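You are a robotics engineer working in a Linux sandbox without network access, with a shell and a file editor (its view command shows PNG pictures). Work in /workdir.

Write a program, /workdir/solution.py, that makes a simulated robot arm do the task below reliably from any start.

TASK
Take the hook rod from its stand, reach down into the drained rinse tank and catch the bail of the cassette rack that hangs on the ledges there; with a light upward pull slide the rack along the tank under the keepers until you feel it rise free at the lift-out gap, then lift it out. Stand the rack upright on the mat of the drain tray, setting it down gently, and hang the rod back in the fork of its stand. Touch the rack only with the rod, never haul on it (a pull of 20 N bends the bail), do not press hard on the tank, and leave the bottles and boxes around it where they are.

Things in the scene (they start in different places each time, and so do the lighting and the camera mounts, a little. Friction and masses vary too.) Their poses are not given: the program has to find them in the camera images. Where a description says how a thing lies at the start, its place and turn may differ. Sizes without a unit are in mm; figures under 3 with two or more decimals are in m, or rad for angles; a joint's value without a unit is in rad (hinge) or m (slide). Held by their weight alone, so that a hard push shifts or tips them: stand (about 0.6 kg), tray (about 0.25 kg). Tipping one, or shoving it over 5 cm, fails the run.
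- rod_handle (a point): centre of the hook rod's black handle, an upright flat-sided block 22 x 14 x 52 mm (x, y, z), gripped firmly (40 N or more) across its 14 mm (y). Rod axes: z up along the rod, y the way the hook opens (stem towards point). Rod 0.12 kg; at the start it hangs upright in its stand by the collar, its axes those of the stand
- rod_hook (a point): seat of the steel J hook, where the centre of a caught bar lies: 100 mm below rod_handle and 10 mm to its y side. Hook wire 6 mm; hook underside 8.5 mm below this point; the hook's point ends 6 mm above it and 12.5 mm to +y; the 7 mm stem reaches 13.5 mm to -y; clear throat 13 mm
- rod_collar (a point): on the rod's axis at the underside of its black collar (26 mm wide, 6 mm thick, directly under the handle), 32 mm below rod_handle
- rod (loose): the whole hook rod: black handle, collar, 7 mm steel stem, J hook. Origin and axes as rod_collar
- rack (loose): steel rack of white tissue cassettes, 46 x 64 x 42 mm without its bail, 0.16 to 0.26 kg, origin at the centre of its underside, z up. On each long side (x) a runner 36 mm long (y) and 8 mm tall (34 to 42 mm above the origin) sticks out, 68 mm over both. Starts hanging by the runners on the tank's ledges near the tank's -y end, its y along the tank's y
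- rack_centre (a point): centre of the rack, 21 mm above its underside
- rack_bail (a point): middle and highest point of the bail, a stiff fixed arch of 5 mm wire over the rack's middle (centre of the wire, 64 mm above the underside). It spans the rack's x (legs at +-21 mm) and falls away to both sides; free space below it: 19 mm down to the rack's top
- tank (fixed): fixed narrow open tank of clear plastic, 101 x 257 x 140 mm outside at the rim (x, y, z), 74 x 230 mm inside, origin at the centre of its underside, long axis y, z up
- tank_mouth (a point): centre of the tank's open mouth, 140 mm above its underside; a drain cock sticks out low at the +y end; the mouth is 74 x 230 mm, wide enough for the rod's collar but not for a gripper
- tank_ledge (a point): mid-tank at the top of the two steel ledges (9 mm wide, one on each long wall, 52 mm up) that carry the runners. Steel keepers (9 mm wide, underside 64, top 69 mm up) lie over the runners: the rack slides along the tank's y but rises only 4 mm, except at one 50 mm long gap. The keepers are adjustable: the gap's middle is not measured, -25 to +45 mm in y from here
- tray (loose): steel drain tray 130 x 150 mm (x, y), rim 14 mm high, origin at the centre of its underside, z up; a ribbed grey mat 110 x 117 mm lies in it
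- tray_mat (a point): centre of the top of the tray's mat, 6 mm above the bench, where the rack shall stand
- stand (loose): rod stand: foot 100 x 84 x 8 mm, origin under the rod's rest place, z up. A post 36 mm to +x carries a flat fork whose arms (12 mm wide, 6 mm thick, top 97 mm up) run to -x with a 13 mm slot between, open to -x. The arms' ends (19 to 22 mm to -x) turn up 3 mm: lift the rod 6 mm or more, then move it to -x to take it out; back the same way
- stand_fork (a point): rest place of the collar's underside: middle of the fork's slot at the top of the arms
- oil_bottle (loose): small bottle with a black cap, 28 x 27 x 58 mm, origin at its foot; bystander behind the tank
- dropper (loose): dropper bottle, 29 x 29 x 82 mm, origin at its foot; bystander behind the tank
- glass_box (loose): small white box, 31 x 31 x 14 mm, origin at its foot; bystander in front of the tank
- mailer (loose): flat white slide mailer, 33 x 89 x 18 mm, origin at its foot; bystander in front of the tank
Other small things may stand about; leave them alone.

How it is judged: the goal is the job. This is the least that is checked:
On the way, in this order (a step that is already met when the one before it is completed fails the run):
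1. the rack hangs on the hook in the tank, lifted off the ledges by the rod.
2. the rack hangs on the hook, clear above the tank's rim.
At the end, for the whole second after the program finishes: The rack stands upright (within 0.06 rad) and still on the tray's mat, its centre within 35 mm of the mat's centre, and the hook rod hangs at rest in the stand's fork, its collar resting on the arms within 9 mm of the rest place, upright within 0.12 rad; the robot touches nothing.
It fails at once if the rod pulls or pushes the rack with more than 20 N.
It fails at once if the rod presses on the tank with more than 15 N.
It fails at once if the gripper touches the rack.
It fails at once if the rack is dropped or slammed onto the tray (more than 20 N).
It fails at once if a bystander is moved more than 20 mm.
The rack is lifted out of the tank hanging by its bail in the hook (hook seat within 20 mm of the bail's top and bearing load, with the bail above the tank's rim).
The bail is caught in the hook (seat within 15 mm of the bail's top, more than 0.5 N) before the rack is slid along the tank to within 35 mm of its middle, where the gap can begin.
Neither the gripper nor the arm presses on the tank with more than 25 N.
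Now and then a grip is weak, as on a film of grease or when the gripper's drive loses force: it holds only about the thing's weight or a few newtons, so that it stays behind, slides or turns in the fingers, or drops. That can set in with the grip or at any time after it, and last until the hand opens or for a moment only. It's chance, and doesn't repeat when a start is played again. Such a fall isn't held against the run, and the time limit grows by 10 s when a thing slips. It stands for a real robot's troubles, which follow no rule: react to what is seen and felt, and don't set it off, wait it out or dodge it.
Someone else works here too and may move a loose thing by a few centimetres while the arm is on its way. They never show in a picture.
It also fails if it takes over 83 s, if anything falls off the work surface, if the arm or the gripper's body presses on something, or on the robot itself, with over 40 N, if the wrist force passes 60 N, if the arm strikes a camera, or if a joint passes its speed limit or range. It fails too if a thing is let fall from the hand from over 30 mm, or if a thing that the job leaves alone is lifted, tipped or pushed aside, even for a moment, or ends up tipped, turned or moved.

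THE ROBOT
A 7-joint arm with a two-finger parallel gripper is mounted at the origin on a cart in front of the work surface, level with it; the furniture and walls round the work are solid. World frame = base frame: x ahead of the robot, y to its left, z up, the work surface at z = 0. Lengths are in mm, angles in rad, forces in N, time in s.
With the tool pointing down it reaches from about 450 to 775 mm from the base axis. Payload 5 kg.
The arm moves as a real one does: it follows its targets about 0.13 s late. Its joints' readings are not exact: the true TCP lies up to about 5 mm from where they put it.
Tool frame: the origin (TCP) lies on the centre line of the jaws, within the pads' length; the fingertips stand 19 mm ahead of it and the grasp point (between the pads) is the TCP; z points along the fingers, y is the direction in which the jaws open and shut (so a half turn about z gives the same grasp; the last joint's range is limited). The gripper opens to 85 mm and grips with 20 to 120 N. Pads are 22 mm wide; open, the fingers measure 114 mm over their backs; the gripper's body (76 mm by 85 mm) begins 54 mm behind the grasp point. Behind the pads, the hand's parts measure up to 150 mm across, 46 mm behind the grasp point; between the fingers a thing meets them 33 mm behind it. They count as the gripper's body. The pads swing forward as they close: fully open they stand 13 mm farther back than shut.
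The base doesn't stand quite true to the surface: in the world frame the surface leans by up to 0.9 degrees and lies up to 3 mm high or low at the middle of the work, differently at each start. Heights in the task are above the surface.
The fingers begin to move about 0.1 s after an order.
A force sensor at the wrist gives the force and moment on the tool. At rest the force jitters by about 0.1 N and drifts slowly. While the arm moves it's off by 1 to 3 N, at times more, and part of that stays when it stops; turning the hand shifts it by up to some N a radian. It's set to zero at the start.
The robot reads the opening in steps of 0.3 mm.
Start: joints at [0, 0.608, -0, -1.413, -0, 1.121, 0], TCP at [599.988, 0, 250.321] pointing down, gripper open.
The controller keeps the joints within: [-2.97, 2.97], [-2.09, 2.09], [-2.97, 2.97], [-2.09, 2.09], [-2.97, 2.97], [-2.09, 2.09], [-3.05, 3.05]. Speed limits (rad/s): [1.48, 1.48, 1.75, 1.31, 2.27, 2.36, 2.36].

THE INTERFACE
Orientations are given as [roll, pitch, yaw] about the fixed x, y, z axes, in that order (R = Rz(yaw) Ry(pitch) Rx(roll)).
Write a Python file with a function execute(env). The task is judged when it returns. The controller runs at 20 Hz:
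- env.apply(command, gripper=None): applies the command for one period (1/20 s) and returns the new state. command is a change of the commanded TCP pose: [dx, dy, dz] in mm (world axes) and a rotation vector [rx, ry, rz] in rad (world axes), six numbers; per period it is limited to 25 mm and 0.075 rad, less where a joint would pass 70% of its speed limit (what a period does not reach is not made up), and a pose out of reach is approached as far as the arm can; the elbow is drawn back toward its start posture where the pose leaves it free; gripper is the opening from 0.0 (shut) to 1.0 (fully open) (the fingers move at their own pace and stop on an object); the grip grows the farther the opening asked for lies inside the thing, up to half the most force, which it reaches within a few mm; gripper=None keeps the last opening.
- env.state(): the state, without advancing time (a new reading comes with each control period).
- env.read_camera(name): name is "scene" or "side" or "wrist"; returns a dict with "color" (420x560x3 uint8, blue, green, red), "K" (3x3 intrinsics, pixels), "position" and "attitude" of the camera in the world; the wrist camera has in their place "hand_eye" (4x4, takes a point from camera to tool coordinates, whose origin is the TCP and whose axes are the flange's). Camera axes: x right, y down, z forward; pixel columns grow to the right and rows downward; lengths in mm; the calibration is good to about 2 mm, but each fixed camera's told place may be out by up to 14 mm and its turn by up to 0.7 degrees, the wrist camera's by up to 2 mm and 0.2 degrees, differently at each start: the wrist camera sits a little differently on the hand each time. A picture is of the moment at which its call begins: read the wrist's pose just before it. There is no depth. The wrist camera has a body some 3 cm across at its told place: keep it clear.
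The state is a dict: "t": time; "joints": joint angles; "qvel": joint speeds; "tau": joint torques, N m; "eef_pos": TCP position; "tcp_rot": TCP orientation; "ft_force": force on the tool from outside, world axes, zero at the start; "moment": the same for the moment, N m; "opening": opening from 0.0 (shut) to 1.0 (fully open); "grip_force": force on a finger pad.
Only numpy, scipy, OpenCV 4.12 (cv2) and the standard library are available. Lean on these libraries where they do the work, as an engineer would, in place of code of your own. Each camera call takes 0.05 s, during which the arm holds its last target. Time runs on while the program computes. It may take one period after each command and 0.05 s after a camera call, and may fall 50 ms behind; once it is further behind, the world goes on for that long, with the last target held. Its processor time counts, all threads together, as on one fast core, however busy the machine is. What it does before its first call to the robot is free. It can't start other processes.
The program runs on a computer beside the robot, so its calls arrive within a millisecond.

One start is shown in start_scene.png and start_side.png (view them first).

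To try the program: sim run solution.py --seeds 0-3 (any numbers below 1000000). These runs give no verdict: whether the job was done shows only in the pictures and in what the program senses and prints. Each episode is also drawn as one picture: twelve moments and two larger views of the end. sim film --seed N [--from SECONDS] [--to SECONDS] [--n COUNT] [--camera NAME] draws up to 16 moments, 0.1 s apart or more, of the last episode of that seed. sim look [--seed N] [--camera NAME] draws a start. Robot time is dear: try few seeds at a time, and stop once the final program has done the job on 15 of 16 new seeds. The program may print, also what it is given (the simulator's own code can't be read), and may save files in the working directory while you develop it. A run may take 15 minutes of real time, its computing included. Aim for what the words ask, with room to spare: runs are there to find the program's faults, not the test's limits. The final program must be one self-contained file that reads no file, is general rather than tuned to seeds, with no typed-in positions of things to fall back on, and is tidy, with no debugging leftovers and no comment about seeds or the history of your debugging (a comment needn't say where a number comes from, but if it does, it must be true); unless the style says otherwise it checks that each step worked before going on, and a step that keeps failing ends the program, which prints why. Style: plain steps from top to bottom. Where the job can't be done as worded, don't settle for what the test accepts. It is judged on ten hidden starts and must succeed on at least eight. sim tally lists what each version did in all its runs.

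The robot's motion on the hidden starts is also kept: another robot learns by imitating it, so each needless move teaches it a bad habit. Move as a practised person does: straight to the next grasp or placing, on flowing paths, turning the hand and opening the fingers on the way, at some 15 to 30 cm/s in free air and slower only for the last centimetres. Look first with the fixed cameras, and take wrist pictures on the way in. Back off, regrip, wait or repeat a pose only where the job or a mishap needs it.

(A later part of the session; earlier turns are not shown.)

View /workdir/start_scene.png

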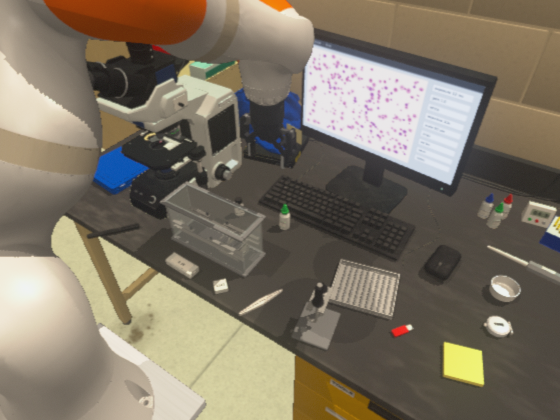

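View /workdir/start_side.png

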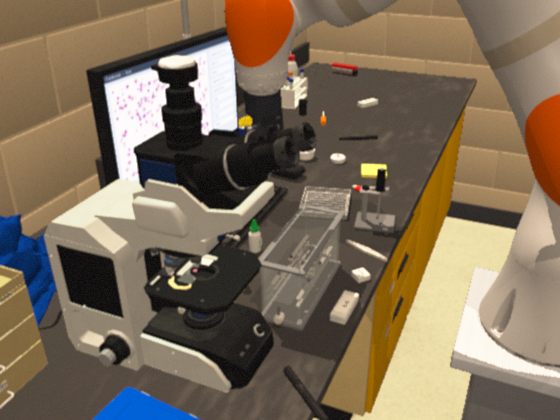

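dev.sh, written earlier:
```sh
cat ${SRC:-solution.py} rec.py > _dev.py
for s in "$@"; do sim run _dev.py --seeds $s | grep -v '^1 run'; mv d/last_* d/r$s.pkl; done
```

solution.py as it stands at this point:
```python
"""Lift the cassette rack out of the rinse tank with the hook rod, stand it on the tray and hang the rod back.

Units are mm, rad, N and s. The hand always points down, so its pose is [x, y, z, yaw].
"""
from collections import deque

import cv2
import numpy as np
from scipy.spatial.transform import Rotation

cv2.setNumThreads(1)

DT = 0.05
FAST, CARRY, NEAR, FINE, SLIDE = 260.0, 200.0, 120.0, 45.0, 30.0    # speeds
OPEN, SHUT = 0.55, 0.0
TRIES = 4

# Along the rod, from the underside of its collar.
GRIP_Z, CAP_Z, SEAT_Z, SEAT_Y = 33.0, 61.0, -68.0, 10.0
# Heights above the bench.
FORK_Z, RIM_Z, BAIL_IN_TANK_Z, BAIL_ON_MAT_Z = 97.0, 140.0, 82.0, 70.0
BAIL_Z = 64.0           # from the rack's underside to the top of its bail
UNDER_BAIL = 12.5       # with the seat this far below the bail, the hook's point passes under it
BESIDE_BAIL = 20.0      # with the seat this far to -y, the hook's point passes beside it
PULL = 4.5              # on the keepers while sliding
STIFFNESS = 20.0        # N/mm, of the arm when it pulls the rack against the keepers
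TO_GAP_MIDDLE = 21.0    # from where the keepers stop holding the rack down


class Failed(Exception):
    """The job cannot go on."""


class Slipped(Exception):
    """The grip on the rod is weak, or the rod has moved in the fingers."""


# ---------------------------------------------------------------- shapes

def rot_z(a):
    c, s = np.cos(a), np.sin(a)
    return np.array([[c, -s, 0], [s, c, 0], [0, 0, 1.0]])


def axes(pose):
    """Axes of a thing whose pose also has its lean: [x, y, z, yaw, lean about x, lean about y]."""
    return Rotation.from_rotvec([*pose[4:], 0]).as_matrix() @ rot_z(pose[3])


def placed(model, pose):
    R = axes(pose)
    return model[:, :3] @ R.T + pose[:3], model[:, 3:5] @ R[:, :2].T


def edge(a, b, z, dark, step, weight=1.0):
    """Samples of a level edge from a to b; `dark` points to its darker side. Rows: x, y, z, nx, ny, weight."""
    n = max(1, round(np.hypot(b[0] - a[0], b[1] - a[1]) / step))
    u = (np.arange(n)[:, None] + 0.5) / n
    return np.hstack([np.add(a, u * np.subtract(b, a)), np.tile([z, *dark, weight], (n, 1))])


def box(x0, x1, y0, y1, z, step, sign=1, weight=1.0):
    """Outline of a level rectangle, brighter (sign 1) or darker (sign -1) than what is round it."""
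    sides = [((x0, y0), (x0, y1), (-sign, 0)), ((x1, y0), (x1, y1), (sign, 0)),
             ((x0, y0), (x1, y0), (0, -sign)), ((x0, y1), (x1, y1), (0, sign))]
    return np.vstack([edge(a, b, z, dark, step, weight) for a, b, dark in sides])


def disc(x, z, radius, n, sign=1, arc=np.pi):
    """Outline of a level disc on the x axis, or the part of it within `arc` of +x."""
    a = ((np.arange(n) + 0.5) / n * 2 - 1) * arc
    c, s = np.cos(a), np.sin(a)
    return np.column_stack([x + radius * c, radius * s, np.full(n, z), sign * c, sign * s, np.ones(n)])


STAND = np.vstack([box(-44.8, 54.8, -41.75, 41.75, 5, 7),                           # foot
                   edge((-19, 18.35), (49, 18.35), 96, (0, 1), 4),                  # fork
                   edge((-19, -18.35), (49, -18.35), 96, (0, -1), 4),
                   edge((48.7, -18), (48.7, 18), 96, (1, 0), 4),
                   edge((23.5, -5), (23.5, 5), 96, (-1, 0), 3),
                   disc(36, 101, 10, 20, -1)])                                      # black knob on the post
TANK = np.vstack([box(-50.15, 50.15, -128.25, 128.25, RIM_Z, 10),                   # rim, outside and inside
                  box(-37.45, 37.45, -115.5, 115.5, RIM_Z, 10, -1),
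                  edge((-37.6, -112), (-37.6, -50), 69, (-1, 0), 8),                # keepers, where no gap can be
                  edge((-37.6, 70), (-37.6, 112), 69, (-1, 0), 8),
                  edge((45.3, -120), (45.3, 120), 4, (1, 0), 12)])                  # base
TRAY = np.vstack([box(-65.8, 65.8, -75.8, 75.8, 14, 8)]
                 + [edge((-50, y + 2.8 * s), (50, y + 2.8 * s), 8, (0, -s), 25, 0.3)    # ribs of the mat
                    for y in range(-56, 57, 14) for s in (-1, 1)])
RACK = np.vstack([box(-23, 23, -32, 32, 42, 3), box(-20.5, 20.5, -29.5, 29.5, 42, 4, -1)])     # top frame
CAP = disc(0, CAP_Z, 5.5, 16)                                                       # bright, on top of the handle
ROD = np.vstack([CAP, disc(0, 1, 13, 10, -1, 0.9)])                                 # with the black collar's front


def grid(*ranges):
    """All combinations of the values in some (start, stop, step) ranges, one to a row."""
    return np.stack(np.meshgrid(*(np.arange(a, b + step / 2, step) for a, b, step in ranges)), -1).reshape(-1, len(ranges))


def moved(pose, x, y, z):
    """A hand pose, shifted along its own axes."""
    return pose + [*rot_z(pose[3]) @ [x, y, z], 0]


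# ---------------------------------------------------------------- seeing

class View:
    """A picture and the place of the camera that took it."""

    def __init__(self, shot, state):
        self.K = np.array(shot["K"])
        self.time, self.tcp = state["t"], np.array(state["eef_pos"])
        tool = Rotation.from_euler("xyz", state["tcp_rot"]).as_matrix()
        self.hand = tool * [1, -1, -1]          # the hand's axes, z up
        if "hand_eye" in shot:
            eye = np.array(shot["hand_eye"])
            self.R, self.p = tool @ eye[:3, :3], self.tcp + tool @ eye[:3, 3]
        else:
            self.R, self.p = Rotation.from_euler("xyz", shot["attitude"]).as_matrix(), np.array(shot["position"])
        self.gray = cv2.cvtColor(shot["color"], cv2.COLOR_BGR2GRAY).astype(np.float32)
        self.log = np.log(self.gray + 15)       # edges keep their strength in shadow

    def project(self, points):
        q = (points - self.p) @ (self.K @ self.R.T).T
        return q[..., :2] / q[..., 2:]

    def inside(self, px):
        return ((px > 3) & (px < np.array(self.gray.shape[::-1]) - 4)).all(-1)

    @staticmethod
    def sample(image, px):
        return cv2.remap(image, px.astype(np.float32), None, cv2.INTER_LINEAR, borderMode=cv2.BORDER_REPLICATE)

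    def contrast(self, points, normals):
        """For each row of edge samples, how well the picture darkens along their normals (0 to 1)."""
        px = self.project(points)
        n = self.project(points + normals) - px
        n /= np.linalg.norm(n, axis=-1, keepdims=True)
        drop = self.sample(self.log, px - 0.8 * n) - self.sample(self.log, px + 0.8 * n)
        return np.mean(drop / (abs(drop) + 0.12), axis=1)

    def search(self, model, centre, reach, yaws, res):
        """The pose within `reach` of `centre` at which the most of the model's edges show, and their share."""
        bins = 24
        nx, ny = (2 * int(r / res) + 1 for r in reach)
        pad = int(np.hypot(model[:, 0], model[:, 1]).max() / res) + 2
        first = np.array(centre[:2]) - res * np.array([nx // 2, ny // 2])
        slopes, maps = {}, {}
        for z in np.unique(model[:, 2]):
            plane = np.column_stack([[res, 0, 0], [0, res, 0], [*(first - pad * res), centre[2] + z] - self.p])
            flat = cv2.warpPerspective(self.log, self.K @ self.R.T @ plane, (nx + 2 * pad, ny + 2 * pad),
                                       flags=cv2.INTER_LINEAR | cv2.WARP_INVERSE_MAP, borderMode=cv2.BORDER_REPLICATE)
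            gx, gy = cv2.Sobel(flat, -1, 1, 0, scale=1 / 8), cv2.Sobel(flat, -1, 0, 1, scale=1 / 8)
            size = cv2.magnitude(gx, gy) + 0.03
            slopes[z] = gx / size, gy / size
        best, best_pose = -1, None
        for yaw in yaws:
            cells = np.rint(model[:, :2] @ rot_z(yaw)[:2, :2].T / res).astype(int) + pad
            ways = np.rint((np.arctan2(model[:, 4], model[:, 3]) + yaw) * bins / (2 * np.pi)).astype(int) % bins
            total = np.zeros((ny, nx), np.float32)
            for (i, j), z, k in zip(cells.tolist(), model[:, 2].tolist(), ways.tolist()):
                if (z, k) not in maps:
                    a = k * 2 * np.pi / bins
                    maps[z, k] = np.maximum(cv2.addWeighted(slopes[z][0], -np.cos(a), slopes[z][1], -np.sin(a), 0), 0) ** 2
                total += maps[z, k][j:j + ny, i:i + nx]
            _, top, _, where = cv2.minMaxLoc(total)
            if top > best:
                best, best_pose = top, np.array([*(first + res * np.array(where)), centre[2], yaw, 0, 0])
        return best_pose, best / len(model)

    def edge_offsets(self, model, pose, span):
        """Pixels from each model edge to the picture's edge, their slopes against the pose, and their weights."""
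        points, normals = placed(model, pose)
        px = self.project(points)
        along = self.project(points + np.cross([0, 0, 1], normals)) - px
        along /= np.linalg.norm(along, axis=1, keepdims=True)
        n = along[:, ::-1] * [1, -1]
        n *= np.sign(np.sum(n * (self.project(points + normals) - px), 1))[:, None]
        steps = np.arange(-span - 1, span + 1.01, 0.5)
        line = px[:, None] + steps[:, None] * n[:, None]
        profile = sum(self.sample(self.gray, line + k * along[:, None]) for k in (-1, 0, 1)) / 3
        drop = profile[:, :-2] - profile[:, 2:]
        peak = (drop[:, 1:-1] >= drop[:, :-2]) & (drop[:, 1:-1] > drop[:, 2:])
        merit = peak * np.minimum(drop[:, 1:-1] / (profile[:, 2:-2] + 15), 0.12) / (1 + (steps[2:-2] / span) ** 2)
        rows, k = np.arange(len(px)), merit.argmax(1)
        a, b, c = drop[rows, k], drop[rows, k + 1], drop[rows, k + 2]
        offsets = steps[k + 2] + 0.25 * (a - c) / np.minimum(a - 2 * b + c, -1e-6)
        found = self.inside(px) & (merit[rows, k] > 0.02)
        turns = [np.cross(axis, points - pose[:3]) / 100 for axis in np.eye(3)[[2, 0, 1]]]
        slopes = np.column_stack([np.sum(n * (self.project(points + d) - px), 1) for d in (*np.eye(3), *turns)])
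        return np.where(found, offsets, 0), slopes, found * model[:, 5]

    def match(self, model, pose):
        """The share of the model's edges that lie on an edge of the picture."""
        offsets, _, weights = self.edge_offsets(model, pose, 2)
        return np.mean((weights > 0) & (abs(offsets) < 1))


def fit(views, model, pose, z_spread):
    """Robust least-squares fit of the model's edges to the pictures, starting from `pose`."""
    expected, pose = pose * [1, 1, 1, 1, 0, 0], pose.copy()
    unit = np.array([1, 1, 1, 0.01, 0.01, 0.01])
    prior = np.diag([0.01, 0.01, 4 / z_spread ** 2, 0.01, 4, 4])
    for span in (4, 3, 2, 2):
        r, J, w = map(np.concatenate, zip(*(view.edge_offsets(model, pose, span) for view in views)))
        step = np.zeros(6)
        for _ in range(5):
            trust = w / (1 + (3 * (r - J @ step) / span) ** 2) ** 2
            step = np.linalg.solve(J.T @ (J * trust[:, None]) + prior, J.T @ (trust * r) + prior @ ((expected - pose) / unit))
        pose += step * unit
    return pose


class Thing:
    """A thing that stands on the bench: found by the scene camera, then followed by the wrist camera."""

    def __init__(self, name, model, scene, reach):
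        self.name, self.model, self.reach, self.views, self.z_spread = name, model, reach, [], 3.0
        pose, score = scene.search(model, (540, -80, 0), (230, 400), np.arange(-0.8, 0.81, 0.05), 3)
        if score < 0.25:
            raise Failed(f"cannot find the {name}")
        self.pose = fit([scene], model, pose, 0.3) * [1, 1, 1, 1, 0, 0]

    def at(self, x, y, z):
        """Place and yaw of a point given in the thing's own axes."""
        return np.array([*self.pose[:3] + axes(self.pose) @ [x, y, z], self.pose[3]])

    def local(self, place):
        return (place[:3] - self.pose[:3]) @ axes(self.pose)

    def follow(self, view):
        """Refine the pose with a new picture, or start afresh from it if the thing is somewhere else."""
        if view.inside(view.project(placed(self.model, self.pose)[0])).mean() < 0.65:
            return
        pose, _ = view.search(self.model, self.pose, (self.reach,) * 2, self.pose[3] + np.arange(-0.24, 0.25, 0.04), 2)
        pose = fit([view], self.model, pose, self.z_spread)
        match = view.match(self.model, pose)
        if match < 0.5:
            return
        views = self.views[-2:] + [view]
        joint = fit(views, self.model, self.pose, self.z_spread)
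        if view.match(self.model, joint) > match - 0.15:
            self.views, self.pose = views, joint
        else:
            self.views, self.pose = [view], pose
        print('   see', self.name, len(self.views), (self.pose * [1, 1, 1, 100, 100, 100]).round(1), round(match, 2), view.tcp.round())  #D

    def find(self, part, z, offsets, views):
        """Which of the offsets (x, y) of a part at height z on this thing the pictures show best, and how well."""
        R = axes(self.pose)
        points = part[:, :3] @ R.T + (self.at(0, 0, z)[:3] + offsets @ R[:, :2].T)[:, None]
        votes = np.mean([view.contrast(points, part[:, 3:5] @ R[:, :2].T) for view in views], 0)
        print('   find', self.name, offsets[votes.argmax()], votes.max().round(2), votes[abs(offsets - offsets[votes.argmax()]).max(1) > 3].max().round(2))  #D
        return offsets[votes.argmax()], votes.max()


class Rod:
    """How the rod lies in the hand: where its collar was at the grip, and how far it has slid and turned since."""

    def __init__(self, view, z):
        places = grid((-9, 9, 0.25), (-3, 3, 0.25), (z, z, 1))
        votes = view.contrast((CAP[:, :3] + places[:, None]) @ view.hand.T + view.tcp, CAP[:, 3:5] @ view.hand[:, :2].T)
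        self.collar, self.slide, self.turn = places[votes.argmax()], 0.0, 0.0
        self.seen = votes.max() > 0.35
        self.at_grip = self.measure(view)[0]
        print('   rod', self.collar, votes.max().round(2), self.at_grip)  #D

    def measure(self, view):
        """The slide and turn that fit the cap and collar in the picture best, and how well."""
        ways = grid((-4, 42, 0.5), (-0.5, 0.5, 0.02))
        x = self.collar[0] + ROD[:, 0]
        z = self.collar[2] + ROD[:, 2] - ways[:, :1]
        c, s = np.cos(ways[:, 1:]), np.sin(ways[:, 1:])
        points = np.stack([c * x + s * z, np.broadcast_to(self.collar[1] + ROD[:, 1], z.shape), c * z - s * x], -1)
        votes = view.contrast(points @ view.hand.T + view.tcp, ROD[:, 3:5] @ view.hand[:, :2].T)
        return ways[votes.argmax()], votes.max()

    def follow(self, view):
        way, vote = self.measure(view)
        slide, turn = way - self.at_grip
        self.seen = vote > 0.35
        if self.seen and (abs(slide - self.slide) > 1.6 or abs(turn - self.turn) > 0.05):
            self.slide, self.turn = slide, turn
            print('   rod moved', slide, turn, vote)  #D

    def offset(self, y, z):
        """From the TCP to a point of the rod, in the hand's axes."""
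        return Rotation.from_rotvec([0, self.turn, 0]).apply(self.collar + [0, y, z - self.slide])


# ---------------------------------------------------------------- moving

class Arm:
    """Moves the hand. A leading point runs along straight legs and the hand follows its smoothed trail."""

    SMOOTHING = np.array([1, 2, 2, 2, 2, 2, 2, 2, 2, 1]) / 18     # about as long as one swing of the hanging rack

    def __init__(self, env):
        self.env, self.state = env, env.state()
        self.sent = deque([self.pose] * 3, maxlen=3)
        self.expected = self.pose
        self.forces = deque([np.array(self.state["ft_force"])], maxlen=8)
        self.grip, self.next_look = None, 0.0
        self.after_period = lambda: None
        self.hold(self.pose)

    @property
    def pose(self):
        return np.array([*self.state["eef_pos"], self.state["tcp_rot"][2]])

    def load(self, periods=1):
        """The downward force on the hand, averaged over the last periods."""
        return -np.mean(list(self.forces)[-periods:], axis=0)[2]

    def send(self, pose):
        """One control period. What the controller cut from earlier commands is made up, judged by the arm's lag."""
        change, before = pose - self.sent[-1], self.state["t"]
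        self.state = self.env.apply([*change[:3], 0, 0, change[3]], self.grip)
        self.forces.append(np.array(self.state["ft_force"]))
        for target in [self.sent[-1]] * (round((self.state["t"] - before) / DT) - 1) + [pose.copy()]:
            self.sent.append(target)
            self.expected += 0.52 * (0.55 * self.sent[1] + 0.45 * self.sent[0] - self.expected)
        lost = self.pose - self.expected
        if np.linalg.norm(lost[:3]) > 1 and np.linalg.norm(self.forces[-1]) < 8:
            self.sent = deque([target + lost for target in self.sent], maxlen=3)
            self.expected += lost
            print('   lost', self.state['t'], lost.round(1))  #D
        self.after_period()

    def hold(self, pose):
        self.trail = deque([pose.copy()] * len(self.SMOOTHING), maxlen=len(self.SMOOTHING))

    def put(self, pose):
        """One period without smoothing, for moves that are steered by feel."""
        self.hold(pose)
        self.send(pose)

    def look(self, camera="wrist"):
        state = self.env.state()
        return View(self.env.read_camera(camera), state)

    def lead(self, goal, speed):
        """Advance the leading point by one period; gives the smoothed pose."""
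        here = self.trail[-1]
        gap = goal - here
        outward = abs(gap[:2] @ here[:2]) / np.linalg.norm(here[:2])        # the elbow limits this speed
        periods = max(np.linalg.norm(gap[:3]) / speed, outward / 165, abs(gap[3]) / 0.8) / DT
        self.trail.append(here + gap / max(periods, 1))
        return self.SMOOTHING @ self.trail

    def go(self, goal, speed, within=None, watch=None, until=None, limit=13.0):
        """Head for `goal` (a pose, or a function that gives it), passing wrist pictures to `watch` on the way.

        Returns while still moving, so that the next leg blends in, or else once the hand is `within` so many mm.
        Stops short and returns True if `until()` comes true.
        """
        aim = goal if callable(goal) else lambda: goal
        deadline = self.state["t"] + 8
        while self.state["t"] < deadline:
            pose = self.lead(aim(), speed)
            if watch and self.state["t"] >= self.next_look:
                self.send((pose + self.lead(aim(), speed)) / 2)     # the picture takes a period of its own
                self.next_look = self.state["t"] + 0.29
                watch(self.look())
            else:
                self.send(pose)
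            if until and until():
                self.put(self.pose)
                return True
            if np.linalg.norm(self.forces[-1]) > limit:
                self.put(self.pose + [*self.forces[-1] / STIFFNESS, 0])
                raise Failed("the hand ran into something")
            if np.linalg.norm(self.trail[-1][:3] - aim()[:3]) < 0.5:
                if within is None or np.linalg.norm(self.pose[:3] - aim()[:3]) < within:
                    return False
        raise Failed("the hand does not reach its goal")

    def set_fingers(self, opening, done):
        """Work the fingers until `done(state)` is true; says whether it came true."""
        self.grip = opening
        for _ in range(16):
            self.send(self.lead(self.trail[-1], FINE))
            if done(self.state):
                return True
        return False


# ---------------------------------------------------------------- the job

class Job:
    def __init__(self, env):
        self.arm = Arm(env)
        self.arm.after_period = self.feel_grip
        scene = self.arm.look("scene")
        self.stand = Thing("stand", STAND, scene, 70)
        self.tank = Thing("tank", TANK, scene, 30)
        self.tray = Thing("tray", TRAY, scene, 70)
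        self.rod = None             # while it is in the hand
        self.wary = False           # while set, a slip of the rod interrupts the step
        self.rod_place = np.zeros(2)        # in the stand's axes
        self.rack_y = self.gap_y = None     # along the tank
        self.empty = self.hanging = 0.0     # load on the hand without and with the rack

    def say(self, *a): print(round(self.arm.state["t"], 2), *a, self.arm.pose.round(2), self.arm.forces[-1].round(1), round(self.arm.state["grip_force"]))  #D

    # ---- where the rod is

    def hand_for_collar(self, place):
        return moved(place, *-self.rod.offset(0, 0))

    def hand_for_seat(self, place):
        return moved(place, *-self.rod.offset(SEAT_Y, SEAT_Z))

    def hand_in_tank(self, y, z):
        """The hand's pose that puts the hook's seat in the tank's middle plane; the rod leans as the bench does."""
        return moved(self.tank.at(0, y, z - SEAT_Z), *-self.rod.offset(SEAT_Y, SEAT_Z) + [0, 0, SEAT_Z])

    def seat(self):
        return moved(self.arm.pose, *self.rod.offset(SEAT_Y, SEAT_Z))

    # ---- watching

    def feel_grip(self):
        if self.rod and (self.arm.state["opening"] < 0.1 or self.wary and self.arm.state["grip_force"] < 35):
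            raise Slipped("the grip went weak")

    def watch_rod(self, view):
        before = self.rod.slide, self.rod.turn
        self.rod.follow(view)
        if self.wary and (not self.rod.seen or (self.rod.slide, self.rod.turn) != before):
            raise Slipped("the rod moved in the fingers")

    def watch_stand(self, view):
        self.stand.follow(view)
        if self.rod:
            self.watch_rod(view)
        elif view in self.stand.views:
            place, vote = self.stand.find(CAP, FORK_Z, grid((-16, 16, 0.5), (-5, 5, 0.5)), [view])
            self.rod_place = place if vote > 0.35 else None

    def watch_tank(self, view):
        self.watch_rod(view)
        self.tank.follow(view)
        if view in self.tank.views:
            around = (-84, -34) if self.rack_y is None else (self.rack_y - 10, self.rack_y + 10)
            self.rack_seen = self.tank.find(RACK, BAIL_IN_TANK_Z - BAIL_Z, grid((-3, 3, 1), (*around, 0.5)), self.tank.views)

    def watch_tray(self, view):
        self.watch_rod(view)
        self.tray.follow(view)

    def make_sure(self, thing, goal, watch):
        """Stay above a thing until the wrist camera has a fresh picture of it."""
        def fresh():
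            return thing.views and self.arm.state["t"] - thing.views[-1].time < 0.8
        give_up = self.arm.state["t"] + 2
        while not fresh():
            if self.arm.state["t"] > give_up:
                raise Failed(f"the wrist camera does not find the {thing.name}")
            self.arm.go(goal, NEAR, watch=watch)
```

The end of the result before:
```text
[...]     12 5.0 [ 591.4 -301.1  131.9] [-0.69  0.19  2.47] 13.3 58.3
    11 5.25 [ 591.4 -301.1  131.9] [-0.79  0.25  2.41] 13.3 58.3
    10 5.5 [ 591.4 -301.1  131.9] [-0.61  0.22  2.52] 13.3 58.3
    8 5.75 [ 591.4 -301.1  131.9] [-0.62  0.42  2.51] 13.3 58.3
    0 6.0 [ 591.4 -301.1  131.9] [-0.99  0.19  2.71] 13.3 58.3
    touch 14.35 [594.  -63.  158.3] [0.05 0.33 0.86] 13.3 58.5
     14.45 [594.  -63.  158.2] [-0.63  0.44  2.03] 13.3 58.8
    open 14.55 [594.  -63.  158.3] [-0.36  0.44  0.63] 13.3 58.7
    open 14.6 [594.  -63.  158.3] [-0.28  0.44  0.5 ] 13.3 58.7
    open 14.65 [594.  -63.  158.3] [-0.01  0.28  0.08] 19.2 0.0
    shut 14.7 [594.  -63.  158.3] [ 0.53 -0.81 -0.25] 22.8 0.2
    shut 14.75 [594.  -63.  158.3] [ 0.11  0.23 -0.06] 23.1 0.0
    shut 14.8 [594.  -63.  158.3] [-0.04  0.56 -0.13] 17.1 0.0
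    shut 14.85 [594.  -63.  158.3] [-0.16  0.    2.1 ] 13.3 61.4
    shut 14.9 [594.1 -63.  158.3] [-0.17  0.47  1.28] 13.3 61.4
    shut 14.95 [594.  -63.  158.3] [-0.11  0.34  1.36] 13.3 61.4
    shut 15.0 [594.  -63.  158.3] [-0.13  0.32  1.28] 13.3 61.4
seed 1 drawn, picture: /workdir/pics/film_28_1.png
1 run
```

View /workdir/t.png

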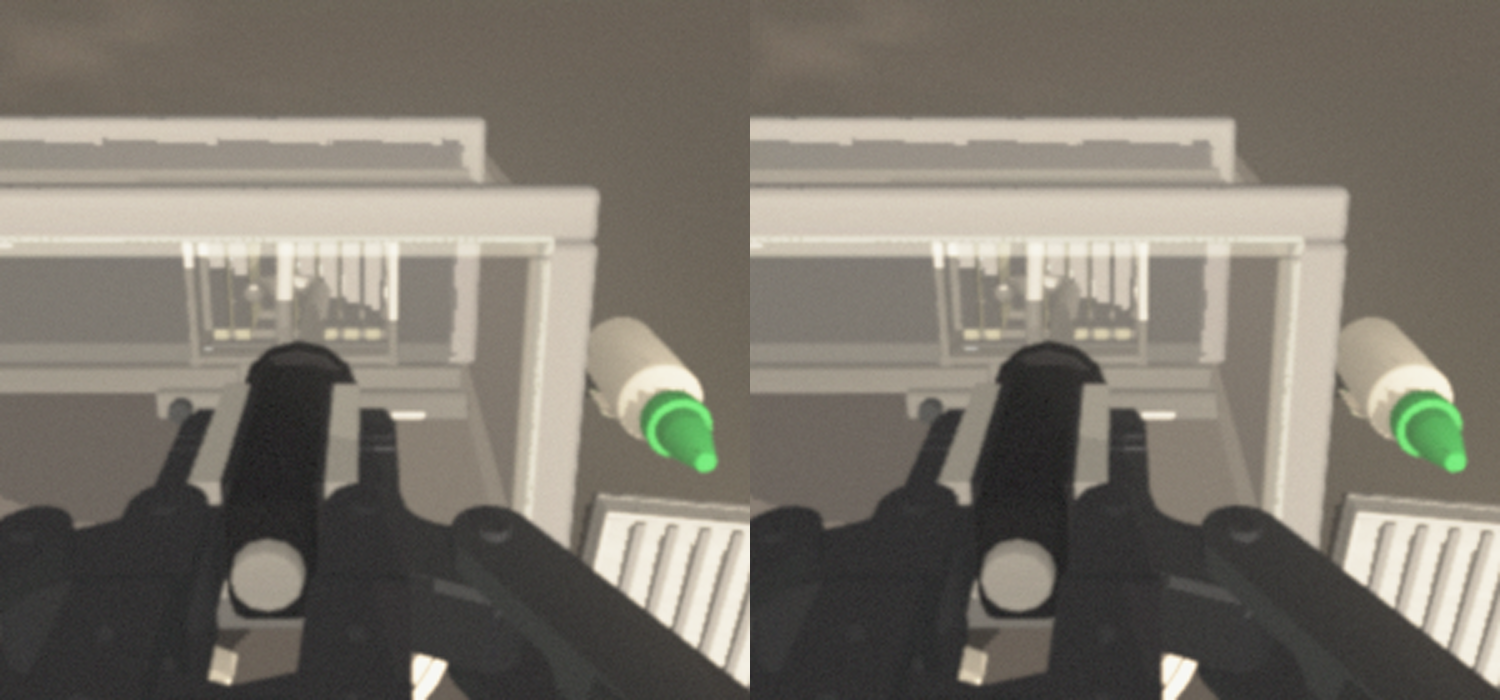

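```bash
cd /workdir; python3 - <<'E'
s=open('solution.py').read()
s=s.replace('''    def set_fingers(''','''    def creep(self, z, speed, until=lambda: False):
        """Straight up or down to height z, unsmoothed. Stops short and returns True if `until()` comes true."""
        pose = self.sent[-1].copy()
        while abs(z - pose[2]) > 1e-6:
            pose[2] += np.clip(z - pose[2], -speed * DT, speed * DT)
            self.put(pose)
            if until():
                return True
        return False

    def stop(self):
        """Take back what is left of the move."""
        self.put(self.pose)

    def set_fingers(''').replace('''                self.put(self.pose)
                return True''','''                self.stop()
                return True''')
s=s.replace('''BESIDE_BAIL = 20.0 ''','''RESTING = 25.5          # with the seat this far below the bail, the hook rests on the cassettes
BESIDE_BAIL = 20.0 ''').replace("PULL = 4.5 ","PULL = 5.0 ")
a=s.index('        self.rod = None             #');b=s.index('    def say')
s=s[:a]+'''        self.tank.follow(self.arm.look())
        self.rod = None                     # while it is in the hand
        self.wary = False                   # while set, a slip of the rod interrupts the step
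        self.rod_place = np.zeros(2)        # where the rod hangs, in the stand's axes
        self.rack_range = (-84.0, -34.0)    # along the tank: where to look for the rack,
        self.rack_y = None                  # where it is,
        self.kept_y = None                  # and where the keepers were last felt
        self.hook_at_rack = self.rack_on_tray = False
        self.bail_on_tray = None
        self.empty = self.hanging = 0.0     # load on the hand without and with the rack

'''+s[b:]
a=s.index('            around = (-84');b=s.index('    def watch_tray')
s=s[:a]+'''            views = [v for v in self.tank.views if view.time - v.time < 1.5]
            place, vote = self.tank.find(RACK, BAIL_IN_TANK_Z - BAIL_Z, grid((-3, 3, 1), (*self.rack_range, 0.5)), views)
            if vote > 0.15:
                self.rack_y = place[1]

'''+s[b:]
s+='''
    # ---- steps

    def take_rod(self):
        arm, stand = self.arm, self.stand

        def handle(above=0.0):
            place = stand.at(*(self.rod_place if self.rod_place is not None else (0, 0)), FORK_Z + GRIP_Z)
            astride = np.linalg.norm(place[:2] - arm.trail[-1][:2]) < 14
            return moved(place, 0, 0, above if astride else 75)

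        arm.grip = OPEN
        if np.linalg.norm(handle()[:3] - arm.pose[:3]) > 45:
            arm.go(lambda: handle(75), FAST, watch=self.watch_stand)
            self.make_sure(stand, lambda: handle(75), self.watch_stand)
        arm.go(handle, NEAR, within=3, watch=self.watch_stand)
        if self.rod_place is None:
            raise Failed("the rod is not in its stand")
        if not arm.set_fingers(SHUT, lambda state: state["grip_force"] > 1 and state["opening"] < 0.18):
            raise Slipped("the fingers closed on nothing")
        self.rod = Rod(arm.look(), stand.at(0, 0, FORK_Z)[2] - arm.pose[2])
        self.wary, stand.z_spread = True, 0.1
        self.say("gripped")  #D
        arm.go(self.hand_for_collar(stand.at(*self.rod_place, FORK_Z + 11)), FINE, within=7, limit=35)
        self.watch_rod(arm.look())
        arm.go(self.hand_for_collar(stand.at(-40, 0, FORK_Z + 25)), NEAR, watch=self.watch_rod)
        arm.go(self.hand_for_collar(stand.at(-42, 0, RIM_Z + 18 - SEAT_Z)), FAST, watch=self.watch_rod)

    def reach_into_tank(self):
        """Bring the hook down on the bail's -y side."""
        arm = self.arm

        def beside(z):
            y = np.mean(self.rack_range) if self.rack_y is None else self.rack_y
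            return self.hand_in_tank(max(y - BESIDE_BAIL, -90), z)      # the collar must clear the end wall

        self.rack_y = None
        arm.go(lambda: beside(RIM_Z + 40), FAST, watch=self.watch_tank)
        self.make_sure(self.tank, lambda: beside(RIM_Z + 40), self.watch_tank)
        arm.go(lambda: beside(RIM_Z - 10), NEAR, watch=self.watch_tank)
        if self.rack_y is None:
            raise Failed("cannot see the rack in the tank")
        self.hook_at_rack = True
        arm.go(lambda: beside(BAIL_IN_TANK_Z), NEAR, watch=self.watch_tank)
        arm.go(beside(BAIL_IN_TANK_Z - UNDER_BAIL), FINE, within=5)
        self.say("beside", self.rack_y)  #D

    def catch_bail(self):
        """Pass the hook under the bail and rise until the rack hangs between the ledges and the keepers."""
        arm = self.arm
        for _ in range(3):
            if not self.hook_at_rack:
                self.reach_into_tank()
            arm.go(self.hand_in_tank(self.rack_y, BAIL_IN_TANK_Z - UNDER_BAIL), FINE, within=7)
            arm.go(self.hand_in_tank(self.rack_y, BAIL_IN_TANK_Z - 3), FINE, within=2.5)
            self.watch_rod(arm.look())
            self.empty = arm.load(6)
            top = self.hand_in_tank(self.rack_y, BAIL_IN_TANK_Z + 7)[2]
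            while arm.creep(top, 6, until=lambda: arm.load(2) > self.empty + 0.9):
                self.say("caught", arm.pose[2] - top + 7)  #D
                arm.creep(arm.pose[2] + 2.2, 5)
                self.hanging = arm.load(5)
                if self.hanging > self.empty + 0.9:
                    return
            self.watch_rod(arm.look())
            print("the hook missed the bail")
            arm.go(self.hand_in_tank(self.rack_y, RIM_Z + 40), NEAR, watch=self.watch_rod)
            self.hook_at_rack = False
        raise Failed("the hook keeps missing the bail")

    def slide_under_keepers(self):
        """Slide towards +y with a light pull, and on to the gap's middle once the keepers no longer hold it down."""
        arm = self.arm
        along = np.array([*axes(self.tank.pose)[:2, 1], 0, 0])
        if not arm.creep(arm.pose[2] + 5, 2.5, until=lambda: arm.load() > self.hanging + 1.5):
            return False
        pose, speed, climb = moved(arm.pose, 0, 0, 0.1), 0.0, 0.0
        kept_z, self.kept_y = pose[2], self.rack_y
        self.say("keeper", self.hanging - self.empty)  #D
        while self.kept_y < 35:
            pull = arm.load() - self.hanging
            self.rack_y = self.tank.local(self.seat())[1]
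            if arm.load(2) - self.hanging > 0.4 * PULL:
                kept_z, self.kept_y = arm.pose[2], self.rack_y
            if self.rack_y - self.kept_y < 2:
                climb += 0.012 * (PULL - pull) / STIFFNESS      # learns the keepers' slope
                pose[2] += 0.2 * (PULL - pull) / STIFFNESS + climb
            else:
                pose[2] = min(pose[2] + 0.1, kept_z + 2)
            left = self.kept_y + TO_GAP_MIDDLE - self.rack_y - (pose - arm.pose) @ along
            if left < 0.3:
                return True
            if pull > 3 * PULL or np.linalg.norm(arm.forces[-1][:2]) > 7:
                arm.put(moved(arm.pose, 0, -1, -1))
                return False
            speed = min(speed + 5, SLIDE, 3 + 8 * left)
            pose += along * speed * DT
            arm.put(pose)
        return False

    def find_gap(self):
        """Slide the rack to the lift-out gap and feel it rise free there."""
        arm = self.arm
        for _ in range(3):
            level = arm.sent[-1][2]
            if self.kept_y is not None and self.rack_y > self.kept_y:       # a second try starts under the keepers
                back = max(self.kept_y - 10, self.start_y)
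                arm.go(moved(arm.sent[-1], 0, back - self.rack_y, 0), SLIDE, within=1)
                self.rack_y = back
            elif self.kept_y is None:
                self.start_y = self.rack_y
            if self.slide_under_keepers():
                self.say("gap", self.kept_y, self.rack_y)  #D
                if not arm.creep(arm.pose[2] + 7, 10, until=lambda: arm.load() > self.hanging + 3):
                    self.watch_rod(arm.look())
                    if arm.load(6) > (self.empty + self.hanging) / 2:
                        return
                arm.stop()
            self.watch_rod(arm.look())
            print("the rack did not rise free")
            arm.go(moved(arm.pose, 0, 0, level - arm.pose[2]), FINE, within=0.5)
        raise Failed("cannot find the lift-out gap")

    def carry_to_tray(self):
        arm, tray = self.arm, self.tray

        def over_mat(z):
            return self.hand_for_seat(tray.at(0, 0, z))

        y = self.tank.local(self.seat())[1]
        self.wary = self.hook_at_rack = False       # with the rack in the air there is nowhere to renew the grip
        arm.go(self.hand_in_tank(y, BAIL_IN_TANK_Z + 24), FINE)
        arm.go(self.hand_in_tank(y, RIM_Z + BAIL_Z + 32), NEAR, watch=self.watch_rod)
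        self.say("out")  #D
        arm.go(lambda: over_mat(RIM_Z + BAIL_Z), CARRY, watch=self.watch_tray)
        self.make_sure(tray, lambda: over_mat(RIM_Z + BAIL_Z), self.watch_tray)
        arm.go(lambda: over_mat(BAIL_ON_MAT_Z + 45), CARRY, watch=self.watch_tray)
        arm.go(over_mat(BAIL_ON_MAT_Z + 12), NEAR, watch=self.watch_rod)

    def set_down(self):
        """Lower the rack until the mat takes its weight."""
        arm, weight = self.arm, self.hanging - self.empty
        mat = self.hand_for_seat(self.tray.at(0, 0, BAIL_ON_MAT_Z))
        arm.go(moved(mat, 0, 0, 5), 25, within=4)
        loaded = arm.load(5)
        self.say("over mat", loaded)  #D
        if not arm.creep(mat[2] - 12, 15, until=lambda: arm.load(2) < loaded - 0.6 * weight):
            raise Failed("the rack's weight does not come off the hook over the mat")
        self.say("down", arm.pose[2] - mat[2])  #D
        self.bail_on_tray, self.empty = moved(self.seat(), 0, 0, 1), loaded - weight
        self.rack_on_tray = self.hook_at_rack = self.wary = True
        self.watch_rod(arm.look())

    def unhook(self, bail):
        """Take the hook out from under the bail and up past it."""
        arm = self.arm
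        arm.go(self.hand_for_seat(moved(bail, 0, 0, -UNDER_BAIL)), FINE, within=5)
        arm.go(self.hand_for_seat(moved(bail, 0, -BESIDE_BAIL, -UNDER_BAIL)), FINE, within=6)
        self.wary = self.hook_at_rack = False
        arm.go(self.hand_for_seat(moved(bail, 0, -BESIDE_BAIL, 10)), NEAR)

    def leave_rack(self):
        arm, tray = self.arm, self.tray
        self.unhook(self.bail_on_tray)
        arm.go(self.hand_for_seat(moved(self.bail_on_tray, 0, -BESIDE_BAIL, 55)), CARRY)
        view = arm.look()
        x, y, z = tray.local(self.bail_on_tray)
        place, vote = tray.find(RACK, z - BAIL_Z, grid((x - 5, x + 5, 1), (y - 5, y + 5, 1)), [view])
        self.say("left", arm.load(8) - self.empty)  #D

    def hang_rod(self):
        """Bring the rod into the fork from its open side, lower it until the collar is felt to rest, and let go."""
        arm, stand = self.arm, self.stand

        def collar_at(x, above):
            return self.hand_for_collar(stand.at(x, 0, FORK_Z + above))

        def collar():
            return stand.local(moved(arm.pose, *self.rod.offset(0, 0))) - [0, 0, FORK_Z]

        x, y, z = collar()
        if not (-45 < x < 15 and abs(y) < 5 and z < 35):
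            clear = max(z - 30, 102)        # the hook passes over the fork and its post
            arm.go(lambda: collar_at(-42, clear), FAST, watch=self.watch_stand)
            self.make_sure(stand, lambda: collar_at(-42, clear), self.watch_stand)
            arm.go(lambda: collar_at(-40, 30), NEAR, within=25, watch=self.watch_stand)
        if collar()[2] > 2:
            arm.go(lambda: collar_at(0, 14), NEAR, watch=self.watch_stand)
            arm.go(lambda: collar_at(0, 2), FINE, within=1.5, watch=self.watch_rod)
            carried = arm.load(4)
            arm.creep(collar_at(0, -4.5)[2], 4, until=lambda: arm.load() < carried - 1.5)
            arm.stop()
        self.say("rest", collar())  #D
        self.rod = None
        arm.set_fingers(OPEN, lambda state: state["opening"] > 0.3)

    def leave_rod(self):
        """Draw the hand back; says whether the rod is seen hanging in its place."""
        self.arm.go(moved(self.arm.trail[-1], 0, 0, 65), NEAR, within=4)
        self.watch_stand(self.arm.look())
        self.say("end", self.rod_place)  #D
        return self.rod_place is not None and np.linalg.norm(self.rod_place) < 6

    # ---- after a slip

    def renew_grip_on_rack(self, bail):
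        """Stand the hook on the cassettes, then open and shut the fingers."""
        arm = self.arm
        height = self.seat()[2] - (bail[2] - RESTING)
        if height > 2:
            arm.go(moved(arm.pose, 0, 0, 3 - height), FINE, within=1)
            carried = arm.load(4)
            arm.creep(arm.pose[2] - 7, 4, until=lambda: arm.load() < carried - 1.5)
            arm.stop()
        arm.grip = 0.27
        for _ in range(3):
            arm.put(arm.sent[-1])
        arm.set_fingers(SHUT, lambda state: state["grip_force"] > 35)
        self.rod.follow(arm.look())
        arm.go(moved(arm.pose, 0, 0, RESTING - UNDER_BAIL), FINE, within=3, limit=18)

    def recover(self):
        """Get a sound grip again, or put the rod in its stand to take it anew."""
        arm = self.arm
        self.wary = False
        arm.stop()
        if self.rod is None or arm.state["opening"] < 0.1:
            self.rod, self.hook_at_rack = None, False
            arm.go(moved(arm.pose, 0, 0, 30), NEAR)
            return
        arm.go(arm.sent[-1], FINE, within=1)
        self.rod.follow(arm.look())
        if self.hook_at_rack and self.rack_on_tray:
            self.renew_grip_on_rack(self.bail_on_tray)
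            return
        if self.hook_at_rack:
            bail = self.tank.at(0, self.rack_y, BAIL_IN_TANK_Z)
            self.renew_grip_on_rack(bail)
            self.say("renewed", self.rod.slide, self.rod.turn)  #D
            if self.rod.slide < 12 and abs(self.rod.turn) < 0.07:
                self.wary = True
                return
            self.rack_range = (self.rack_y - 10, self.rack_y + 10)
            self.unhook(bail)
            arm.go(self.hand_in_tank(self.rack_y - BESIDE_BAIL, RIM_Z + 45), NEAR, watch=self.watch_rod)
        self.hang_rod()


def work(job):
    """The steps that are still to be done; says whether the job is finished."""
    if not job.rack_on_tray:
        if not job.rod:
            job.take_rod()
        job.catch_bail()
        job.find_gap()
        job.carry_to_tray()
        job.set_down()
    if job.hook_at_rack:
        job.leave_rack()
    if not job.rod:
        job.take_rod()
    job.hang_rod()
    return job.leave_rod()


def execute(env):
    try:
        job, slipped = Job(env), False
        for _ in range(TRIES):
            try:
                if slipped:
                    job.recover()
                    slipped = False
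                if work(job):
                    print("done")
                    return
            except Slipped as why:
                print(f"{job.arm.state['t']:.1f} s: {why}")
                slipped = True
        raise Failed("the rod keeps slipping or will not hang in its place")
    except Failed as why:
        print("stopped:", why)
'''
open('solution.py','w').write(s)
E
sh dev.sh 2 3 5 | cut -c1-190
```

```text
seed 2: ran (27.69 s, 0.14 s of it while the program computed)
  peaks (forces smoothed over 0.04 s; joint_speed as a share of its limit): {'wrist_N': 10.07, 'joint_speed': 0.57}; upsets: ['tray was moved 19 mm at 18.8 s']
  printed:
       see tank 1 [507.9  89.4   0.8  29.5   0.3  -1. ] 0.76 [600.   0. 250.]
       see stand 1 [ 440.  -280.5    0.9  -18.2    0.1   -0.3] 0.86 [600.  -0. 250.]
       find stand [-8.  4.] 0.33 0.33
       see stand 2 [ 440.  -280.4    1.2  -18.     0.1   -0.7] 0.87 [588. -21. 247.]
       find stand [3. 5.] 0.53 0.36
       see stand 3 [ 439.1 -281.7   -0.1  -18.3    0.3   -0.6] 0.82 [548. -91. 236.]
       find stand [1.5 4. ] 0.48 0.25
       see stand 3 [ 438.9 -282.3   -0.6  -18.7    0.3   -0.6] 0.86 [ 503. -169.  223.]
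       find stand [1. 2.] 0.62 0.39
       see stand 3 [ 438.9 -282.7   -1.   -18.8    0.3   -0.7] 0.81 [ 460. -245.  210.]
       find stand [2. 0.] 0.74 0.37
       see stand 3 [ 439.4 -282.5   -0.3  -18.7    0.4   -0.9] 0.82 [ 440. -280.  185.]
       find stand [ 1.5 -0.5] 0.79 0.27
       see stand 3 [ 439.6 -282.3   -0.5  -18.8    0.4   -0.9] 0.84 [ 440. -283.  146.]
       find stand [ 1.5 -0.5] 0.74 0.25
       rod [ -1.          0.25      -33.1054155] 0.73 [0.   0.04]
    2.99 gripped [ 439.85 -283.74  129.59   -0.19] [ 0.4 -0.2  9.3] 59
       see tank 2 [508.5  89.3   1.8  29.6   0.1  -0.8] 0.56 [505. -53. 277.]
       find tank [  0. -63.] 0.46 0.31
       see tank 3 [509.2  89.3   2.1  29.6   0.2  -1.3] 0.85 [531.  -3. 279.]
       find tank [ -1. -63.] 0.45 0.26
       see tank 3 [509.2  89.7   1.8  29.5   0.5  -1.3] 0.7 [535.   0. 253.]
       find tank [ -1.  -63.5] 0.46 0.26
    7.24 beside -63.5 [535.43  -0.41 176.98   0.3 ] [-0.2 -0.3 -1.2] 58
    9.49 caught 1.709331438025373 [529.55  18.68 186.49   0.3 ] [-0.1 -0.4 -3.5] 58
    10.69 keeper 1.8110616783494176 [529.5   18.68 190.51   0.3 ] [ 0.5 -0.1 -5.6] 58
    13.69 gap -0.3940372564419693 18.650454503249197 [505.48  97.28 192.79   0.3 ] [ 0.5  0.1 -3.6] 59
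    15.74 out [503.61  98.35 299.37   0.3 ] [ 0.2  0.4 -3.8] 59
       see tray 1 [ 617.2 -306.2   -1.2    8.9   -0.    -0. ] 0.72 [518.  39. 334.]
       see tray 2 [ 617.3 -309.9   -3.7    8.1    0.3   -0.1] 0.5 [535. -29. 328.]
       see tray 1 [ 617.2 -309.6   -4.4    8.1   -0.    -0.1] 0.82 [554. -96. 322.]
       see tray 2 [ 617.1 -308.7   -4.5    8.3   -0.2   -0.1] 0.99 [ 574. -163.  316.]
       see tray 3 [ 617.  -308.5   -4.3    8.2   -0.2   -0.2] 0.94 [ 593. -230.  310.]
       see tray 3 [ 617.  -308.3   -4.2    8.2   -0.1   -0.3] 0.81 [ 611. -293.  301.]
    19.29 over mat 3.910633672534703 [ 618.49 -318.33  174.7     0.08] [ 0.2 -0.3 -3.5] 59
    19.49 down 4.55263742441025 [ 618.55 -318.36  171.5     0.08] [ 0.1 -0.1 -1.5] 59
       find tray [-0.06502352  0.04516034] 0.32 0.21
    21.14 left -0.10891381112965481 [ 620.09 -338.22  176.57    0.08] [-0.4 -0.6 -2.2] 59
       lost 21.7917 [ 1.4 -0.4 -0.   0. ]
       see stand 3 [ 439.6 -282.2   -0.5  -18.8    0.5   -0.9] 0.6 [ 497. -304.  230.]
       see stand 3 [ 438.9 -282.1   -0.5  -18.9    0.6   -0.4] 0.86 [ 439. -288.  230.]
       see stand 3 [ 438.8 -282.3   -0.5  -18.8    0.5   -0.7] 0.86 [ 402. -277.  216.]
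       see stand 3 [ 439.  -282.3   -0.5  -18.9    0.4   -1. ] 0.71 [ 400. -276.  178.]
       see stand 3 [ 439.2 -282.3   -0.5  -18.8    0.4   -0.8] 0.74 [ 410. -278.  156.]
    25.14 rest [ 0.59257927 -0.05318803  0.04947688] [ 440.01 -283.28  129.61   -0.19] [-2.3  1.  11.6] 61
       see stand 3 [ 439.4 -282.3   -0.6  -18.8    0.5   -0.8] 0.81 [ 441. -283.  192.]
       find stand [ 1.5 -0.5] 0.8 0.35
    26.34 end [ 1.5 -0.5] [ 440.6  -283.44  192.27   -0.19] [-0.2 -0.4  0.2] 0
    done
seed 2 drawn, picture: /workdir/pics/film_29_2.png
seed 3: ran (26.33 s, 0.13 s of it while the program computed)
  peaks (forces smoothed over 0.04 s; joint_speed as a share of its limit): {'wrist_N': 8.88, 'joint_speed': 0.5}; upsets: ['tray was moved 25 mm at 1.2 s']
  printed:
       see tank 1 [520.   68.5  -0.4  31.3   0.6  -0.4] 0.56 [600.   0. 250.]
       see stand 1 [ 603.6 -308.3    1.   -12.8    0.2   -0.1] 0.62 [ 600. -104.  235.]
       find stand [-0.5  0.5] 0.62 0.51
       see stand 2 [ 605.  -308.2    1.   -12.2    0.4   -1.3] 0.66 [ 600. -194.  222.]
       find stand [-0.5  0. ] 0.82 0.45
       see stand 3 [ 605.5 -308.7    0.3  -11.9    0.4   -1.9] 0.78 [ 602. -278.  207.]
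       find stand [0.5 0. ] 0.77 0.41
       see stand 3 [ 605.  -308.7    0.5  -12.     0.4   -1.3] 0.75 [ 603. -308.  175.]
       find stand [0.5 0. ] 0.75 0.3
       see stand 3 [ 606.3 -308.8    1.9  -12.1    0.4   -2.1] 0.72 [ 603. -309.  139.]
       find stand [ 1.5 -0.5] 0.68 0.24
       rod [  0.25         0.         -32.47393292] 0.67 [-1.5   0.04]
    2.83 gripped [ 604.5  -309.7   131.35   -0.12] [-0.4 -0.1  1.1] 59
       see tank 2 [521.   68.8  -0.6  31.2   0.7  -0.9] 0.55 [549. -60. 277.]
       find tank [ -2.  -77.5] 0.23 0.21
       see tank 3 [524.   68.8   0.2  31.3   0.7  -2.9] 0.72 [547. -22. 278.]
       find tank [  0. -61.] 0.2 0.13
       see tank 3 [523.9  68.9   0.3  31.3   0.7  -2.9] 0.6 [549. -26. 255.]
       find tank [  0. -61.] 0.24 0.17
    7.08 beside -61.0 [547.6  -18.8  173.78   0.31] [ 0.1 -0.4 -1.7] 59
    9.23 caught 1.12435114251943 [541.31   0.17 183.91   0.31] [-0.2 -0.  -4. ] 59
    10.63 keeper 2.161907949994708 [541.24   0.17 188.42   0.31] [-0.4  0.1 -6.2] 58
    13.13 gap -12.707731103611007 6.322529994561563 [520.48  64.08 190.07   0.31] [-0.3 -0.1 -3.6] 59
    15.23 out [516.71  65.01 297.22   0.31] [-1.  -0.7 -4.7] 59
       see tray 1 [ 425.9 -258.6    0.2   27.6   -0.    -0.1] 0.63 [514.  57. 330.]
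       see tray 2 [ 425.9 -261.7   -2.2   27.4    0.7   -0.1] 0.68 [502.   5. 331.]
       see tray 3 [ 425.9 -263.4   -5.    27.7    0.5   -0.9] 0.81 [484. -62. 325.]
       see tray 3 [ 425.8 -263.7   -5.8   27.8    0.2   -0.8] 0.9 [ 466. -129.  317.]
       see tray 3 [ 427.3 -262.9   -4.9   27.    -0.1    0.1] 0.8 [ 448. -196.  309.]
       see tray 3 [ 427.  -263.    -5.1   27.4   -0.1   -0.1] 0.75 [ 433. -256.  296.]
    18.38 over mat 4.068169968041231 [ 429.26 -272.55  173.23    0.27] [ 0.2 -0.5 -3.7] 59
    18.68 down 3.139046215798629 [ 429.33 -272.59  168.51    0.27] [-0.1  0.3 -1.8] 59
       find tray [-1.0375513  2.0391147] 0.12 0.11
    20.33 left 0.5086734264125141 [ 434.65 -291.76  173.65    0.27] [-0.7  0.1 -2.7] 59
       see stand 1 [ 603.3 -308.4    1.9  -12.     0.3    0.1] 0.82 [ 509. -300.  229.]
       see stand 2 [ 603.1 -308.4    1.9  -12.     0.5    0.3] 0.83 [ 555. -304.  229.]
       see stand 3 [ 605.7 -308.7    1.9  -12.2    0.3   -1.9] 0.75 [ 562. -304.  202.]
       see stand 3 [ 605.9 -308.7    1.9  -12.     0.4   -2. ] 0.74 [ 565. -304.  168.]
    23.78 rest [-0.02848439 -0.03072047 -0.08829992] [ 603.66 -309.1   131.25   -0.12] [-1.9  0.8  7.1] 61
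       see stand 3 [ 606.2 -308.8    1.9  -12.1    0.4   -2.1] 0.74 [ 604. -309.  194.]
       find stand [0.  0.5] 0.78 0.27
    24.98 end [0.  0.5] [ 603.71 -309.14  193.96   -0.12] [-0.1  0.7 -0.4] 0
    done
seed 3 drawn, picture: /workdir/pics/film_30_3.png
seed 5: ran (25.72 s, 0.12 s of it while the program computed)
  peaks (forces smoothed over 0.04 s; joint_speed as a share of its limit): {'wrist_N': 9.12, 'joint_speed': 0.53}
  printed:
       see tank 1 [556.2 -31.8  -0.6 -19.2   0.2  -0.8] 0.84 [600.  -0. 250.]
       see stand 1 [ 419.1 -255.2    0.   -26.     0.1   -0.1] 0.77 [600.  -0. 250.]
       find stand [1.  1.5] 0.58 0.51
       see stand 2 [ 419.  -255.5   -0.3  -25.9    0.2   -0.3] 0.75 [586. -20. 247.]
       find stand [1. 2.] 0.6 0.29
       see stand 3 [ 417.6 -257.4   -2.5  -26.     0.4   -0.4] 0.84 [540. -86. 235.]
       find stand [0.5 0.5] 0.67 0.47
       see stand 3 [ 417.3 -258.1   -3.3  -26.     0.5   -0.5] 0.86 [ 488. -159.  222.]
       find stand [0.  0.5] 0.71 0.47
       see stand 3 [ 417.7 -258.1   -3.2  -25.9    0.6   -0.6] 0.88 [ 438. -229.  207.]
       find stand [3. 1.] 0.57 0.45
       see stand 3 [ 418.  -257.9   -3.2  -26.1    0.8   -0.7] 0.84 [ 418. -257.  176.]
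       find stand [0. 0.] 0.81 0.28
       see stand 3 [ 418.2 -257.8   -3.4  -26.2    0.8   -0.8] 0.84 [ 418. -259.  139.]
       find stand [-0.5  0. ] 0.78 0.32
       rod [ -0.25         0.25       -33.12290887] 0.77 [0. 0.]
    2.92 gripped [ 416.85 -258.82  126.74   -0.26] [ 0.4 -0.3 10.4] 59
       see tank 2 [556.8 -32.6   0.9 -19.3   0.2  -0.7] 0.67 [ 506. -146.  275.]
       find tank [ -1. -52.] 0.27 0.17
       see tank 3 [557.2 -32.7   0.6 -19.6   0.2  -0.9] 0.88 [ 537. -119.  279.]
       find tank [ -1. -52.] 0.25 0.17
       see tank 3 [557.5 -32.3   0.3 -19.5   0.5  -1.1] 0.78 [ 540. -114.  257.]
       find tank [ -2. -52.] 0.23 0.2
       see tank 3 [557.4 -32.1   0.  -19.6   0.7  -1.1] 0.76 [ 540. -114.  218.]
       find tank [ -1. -52.] 0.27 0.2
    6.92 beside -52.0 [ 540.02 -113.73  174.77   -0.2 ] [ 0.2 -0.1 -1.7] 58
    8.82 caught -0.4043548696137407 [543.75 -94.12 182.28  -0.2 ] [ 0.  -0.1 -3.4] 58
    10.18 keeper 2.3223566223242598 [543.71 -94.11 186.66  -0.2 ] [ 0.8 -0.2 -5.4] 58
    12.22 gap -17.898488840573776 1.1208867146399064 [554.06 -41.49 188.86  -0.2 ] [ 0.9  0.4 -3.2] 59
    14.32 out [553.16 -41.05 297.66  -0.2 ] [ 0.6 -0.2 -4.2] 59
       see tray 1 [ 583.8 -303.2    0.1   20.8   -0.2   -0.2] 0.82 [554. -50. 330.]
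       see tray 2 [ 584.3 -305.1   -2.6   20.9   -0.1   -0.4] 0.87 [ 559. -102.  330.]
       see tray 3 [ 584.3 -306.5   -4.9   21.     0.2   -0.2] 0.99 [ 568. -171.  322.]
       see tray 3 [ 584.3 -306.2   -5.6   21.     0.    -0.1] 0.92 [ 576. -240.  312.]
       see tray 3 [ 584.3 -306.    -5.6   21.     0.1   -0.2] 0.74 [ 584. -300.  298.]
    17.12 over mat 3.624368418747184 [ 586.45 -315.92  173.3     0.21] [ 0.3 -0.7 -3.2] 59
    17.52 down 1.626334112186754 [ 586.54 -315.98  167.16    0.21] [ 0.1 -0.5 -1.1] 59
       find tray [-0.03738246 -3.97623619] 0.15 0.07
    19.18 left 0.6918399945972287 [ 590.62 -335.46  172.23    0.21] [ 0.   0.2 -2.4] 59
       see stand 3 [ 418.2 -257.7   -3.4  -26.2    0.9   -0.7] 0.63 [ 529. -310.  225.]
       see stand 3 [ 418.1 -257.6   -3.4  -26.1    0.9   -0.6] 0.6 [ 474. -289.  226.]
       see stand 3 [ 418.  -257.6   -3.4  -26.2    0.8   -0.5] 0.79 [ 420. -267.  227.]
       see stand 3 [ 418.3 -258.    -3.4  -26.1    0.8   -0.8] 0.98 [ 382. -251.  217.]
       see stand 3 [ 418.4 -258.1   -3.4  -26.1    0.8   -1. ] 0.92 [ 379. -249.  180.]
       see stand 3 [ 418.5 -258.1   -3.4  -26.1    0.7   -1. ] 0.92 [ 384. -250.  156.]
    23.18 rest [ 0.5289062  -0.09969608  0.02833655] [ 418.21 -259.31  126.76   -0.26] [-1.6  0.7 10.7] 61
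       see stand 3 [ 418.5 -258.    -3.4  -26.2    0.7   -1. ] 0.81 [ 419. -260.  189.]
       find stand [ 2.  -0.5] 0.81 0.33
    24.38 end [ 2.  -0.5] [ 418.71 -259.53  189.44   -0.26] [ 0.1 -0.2  0.1] 0
    done
seed 5 drawn, picture: /workdir/pics/film_31_5.png
```

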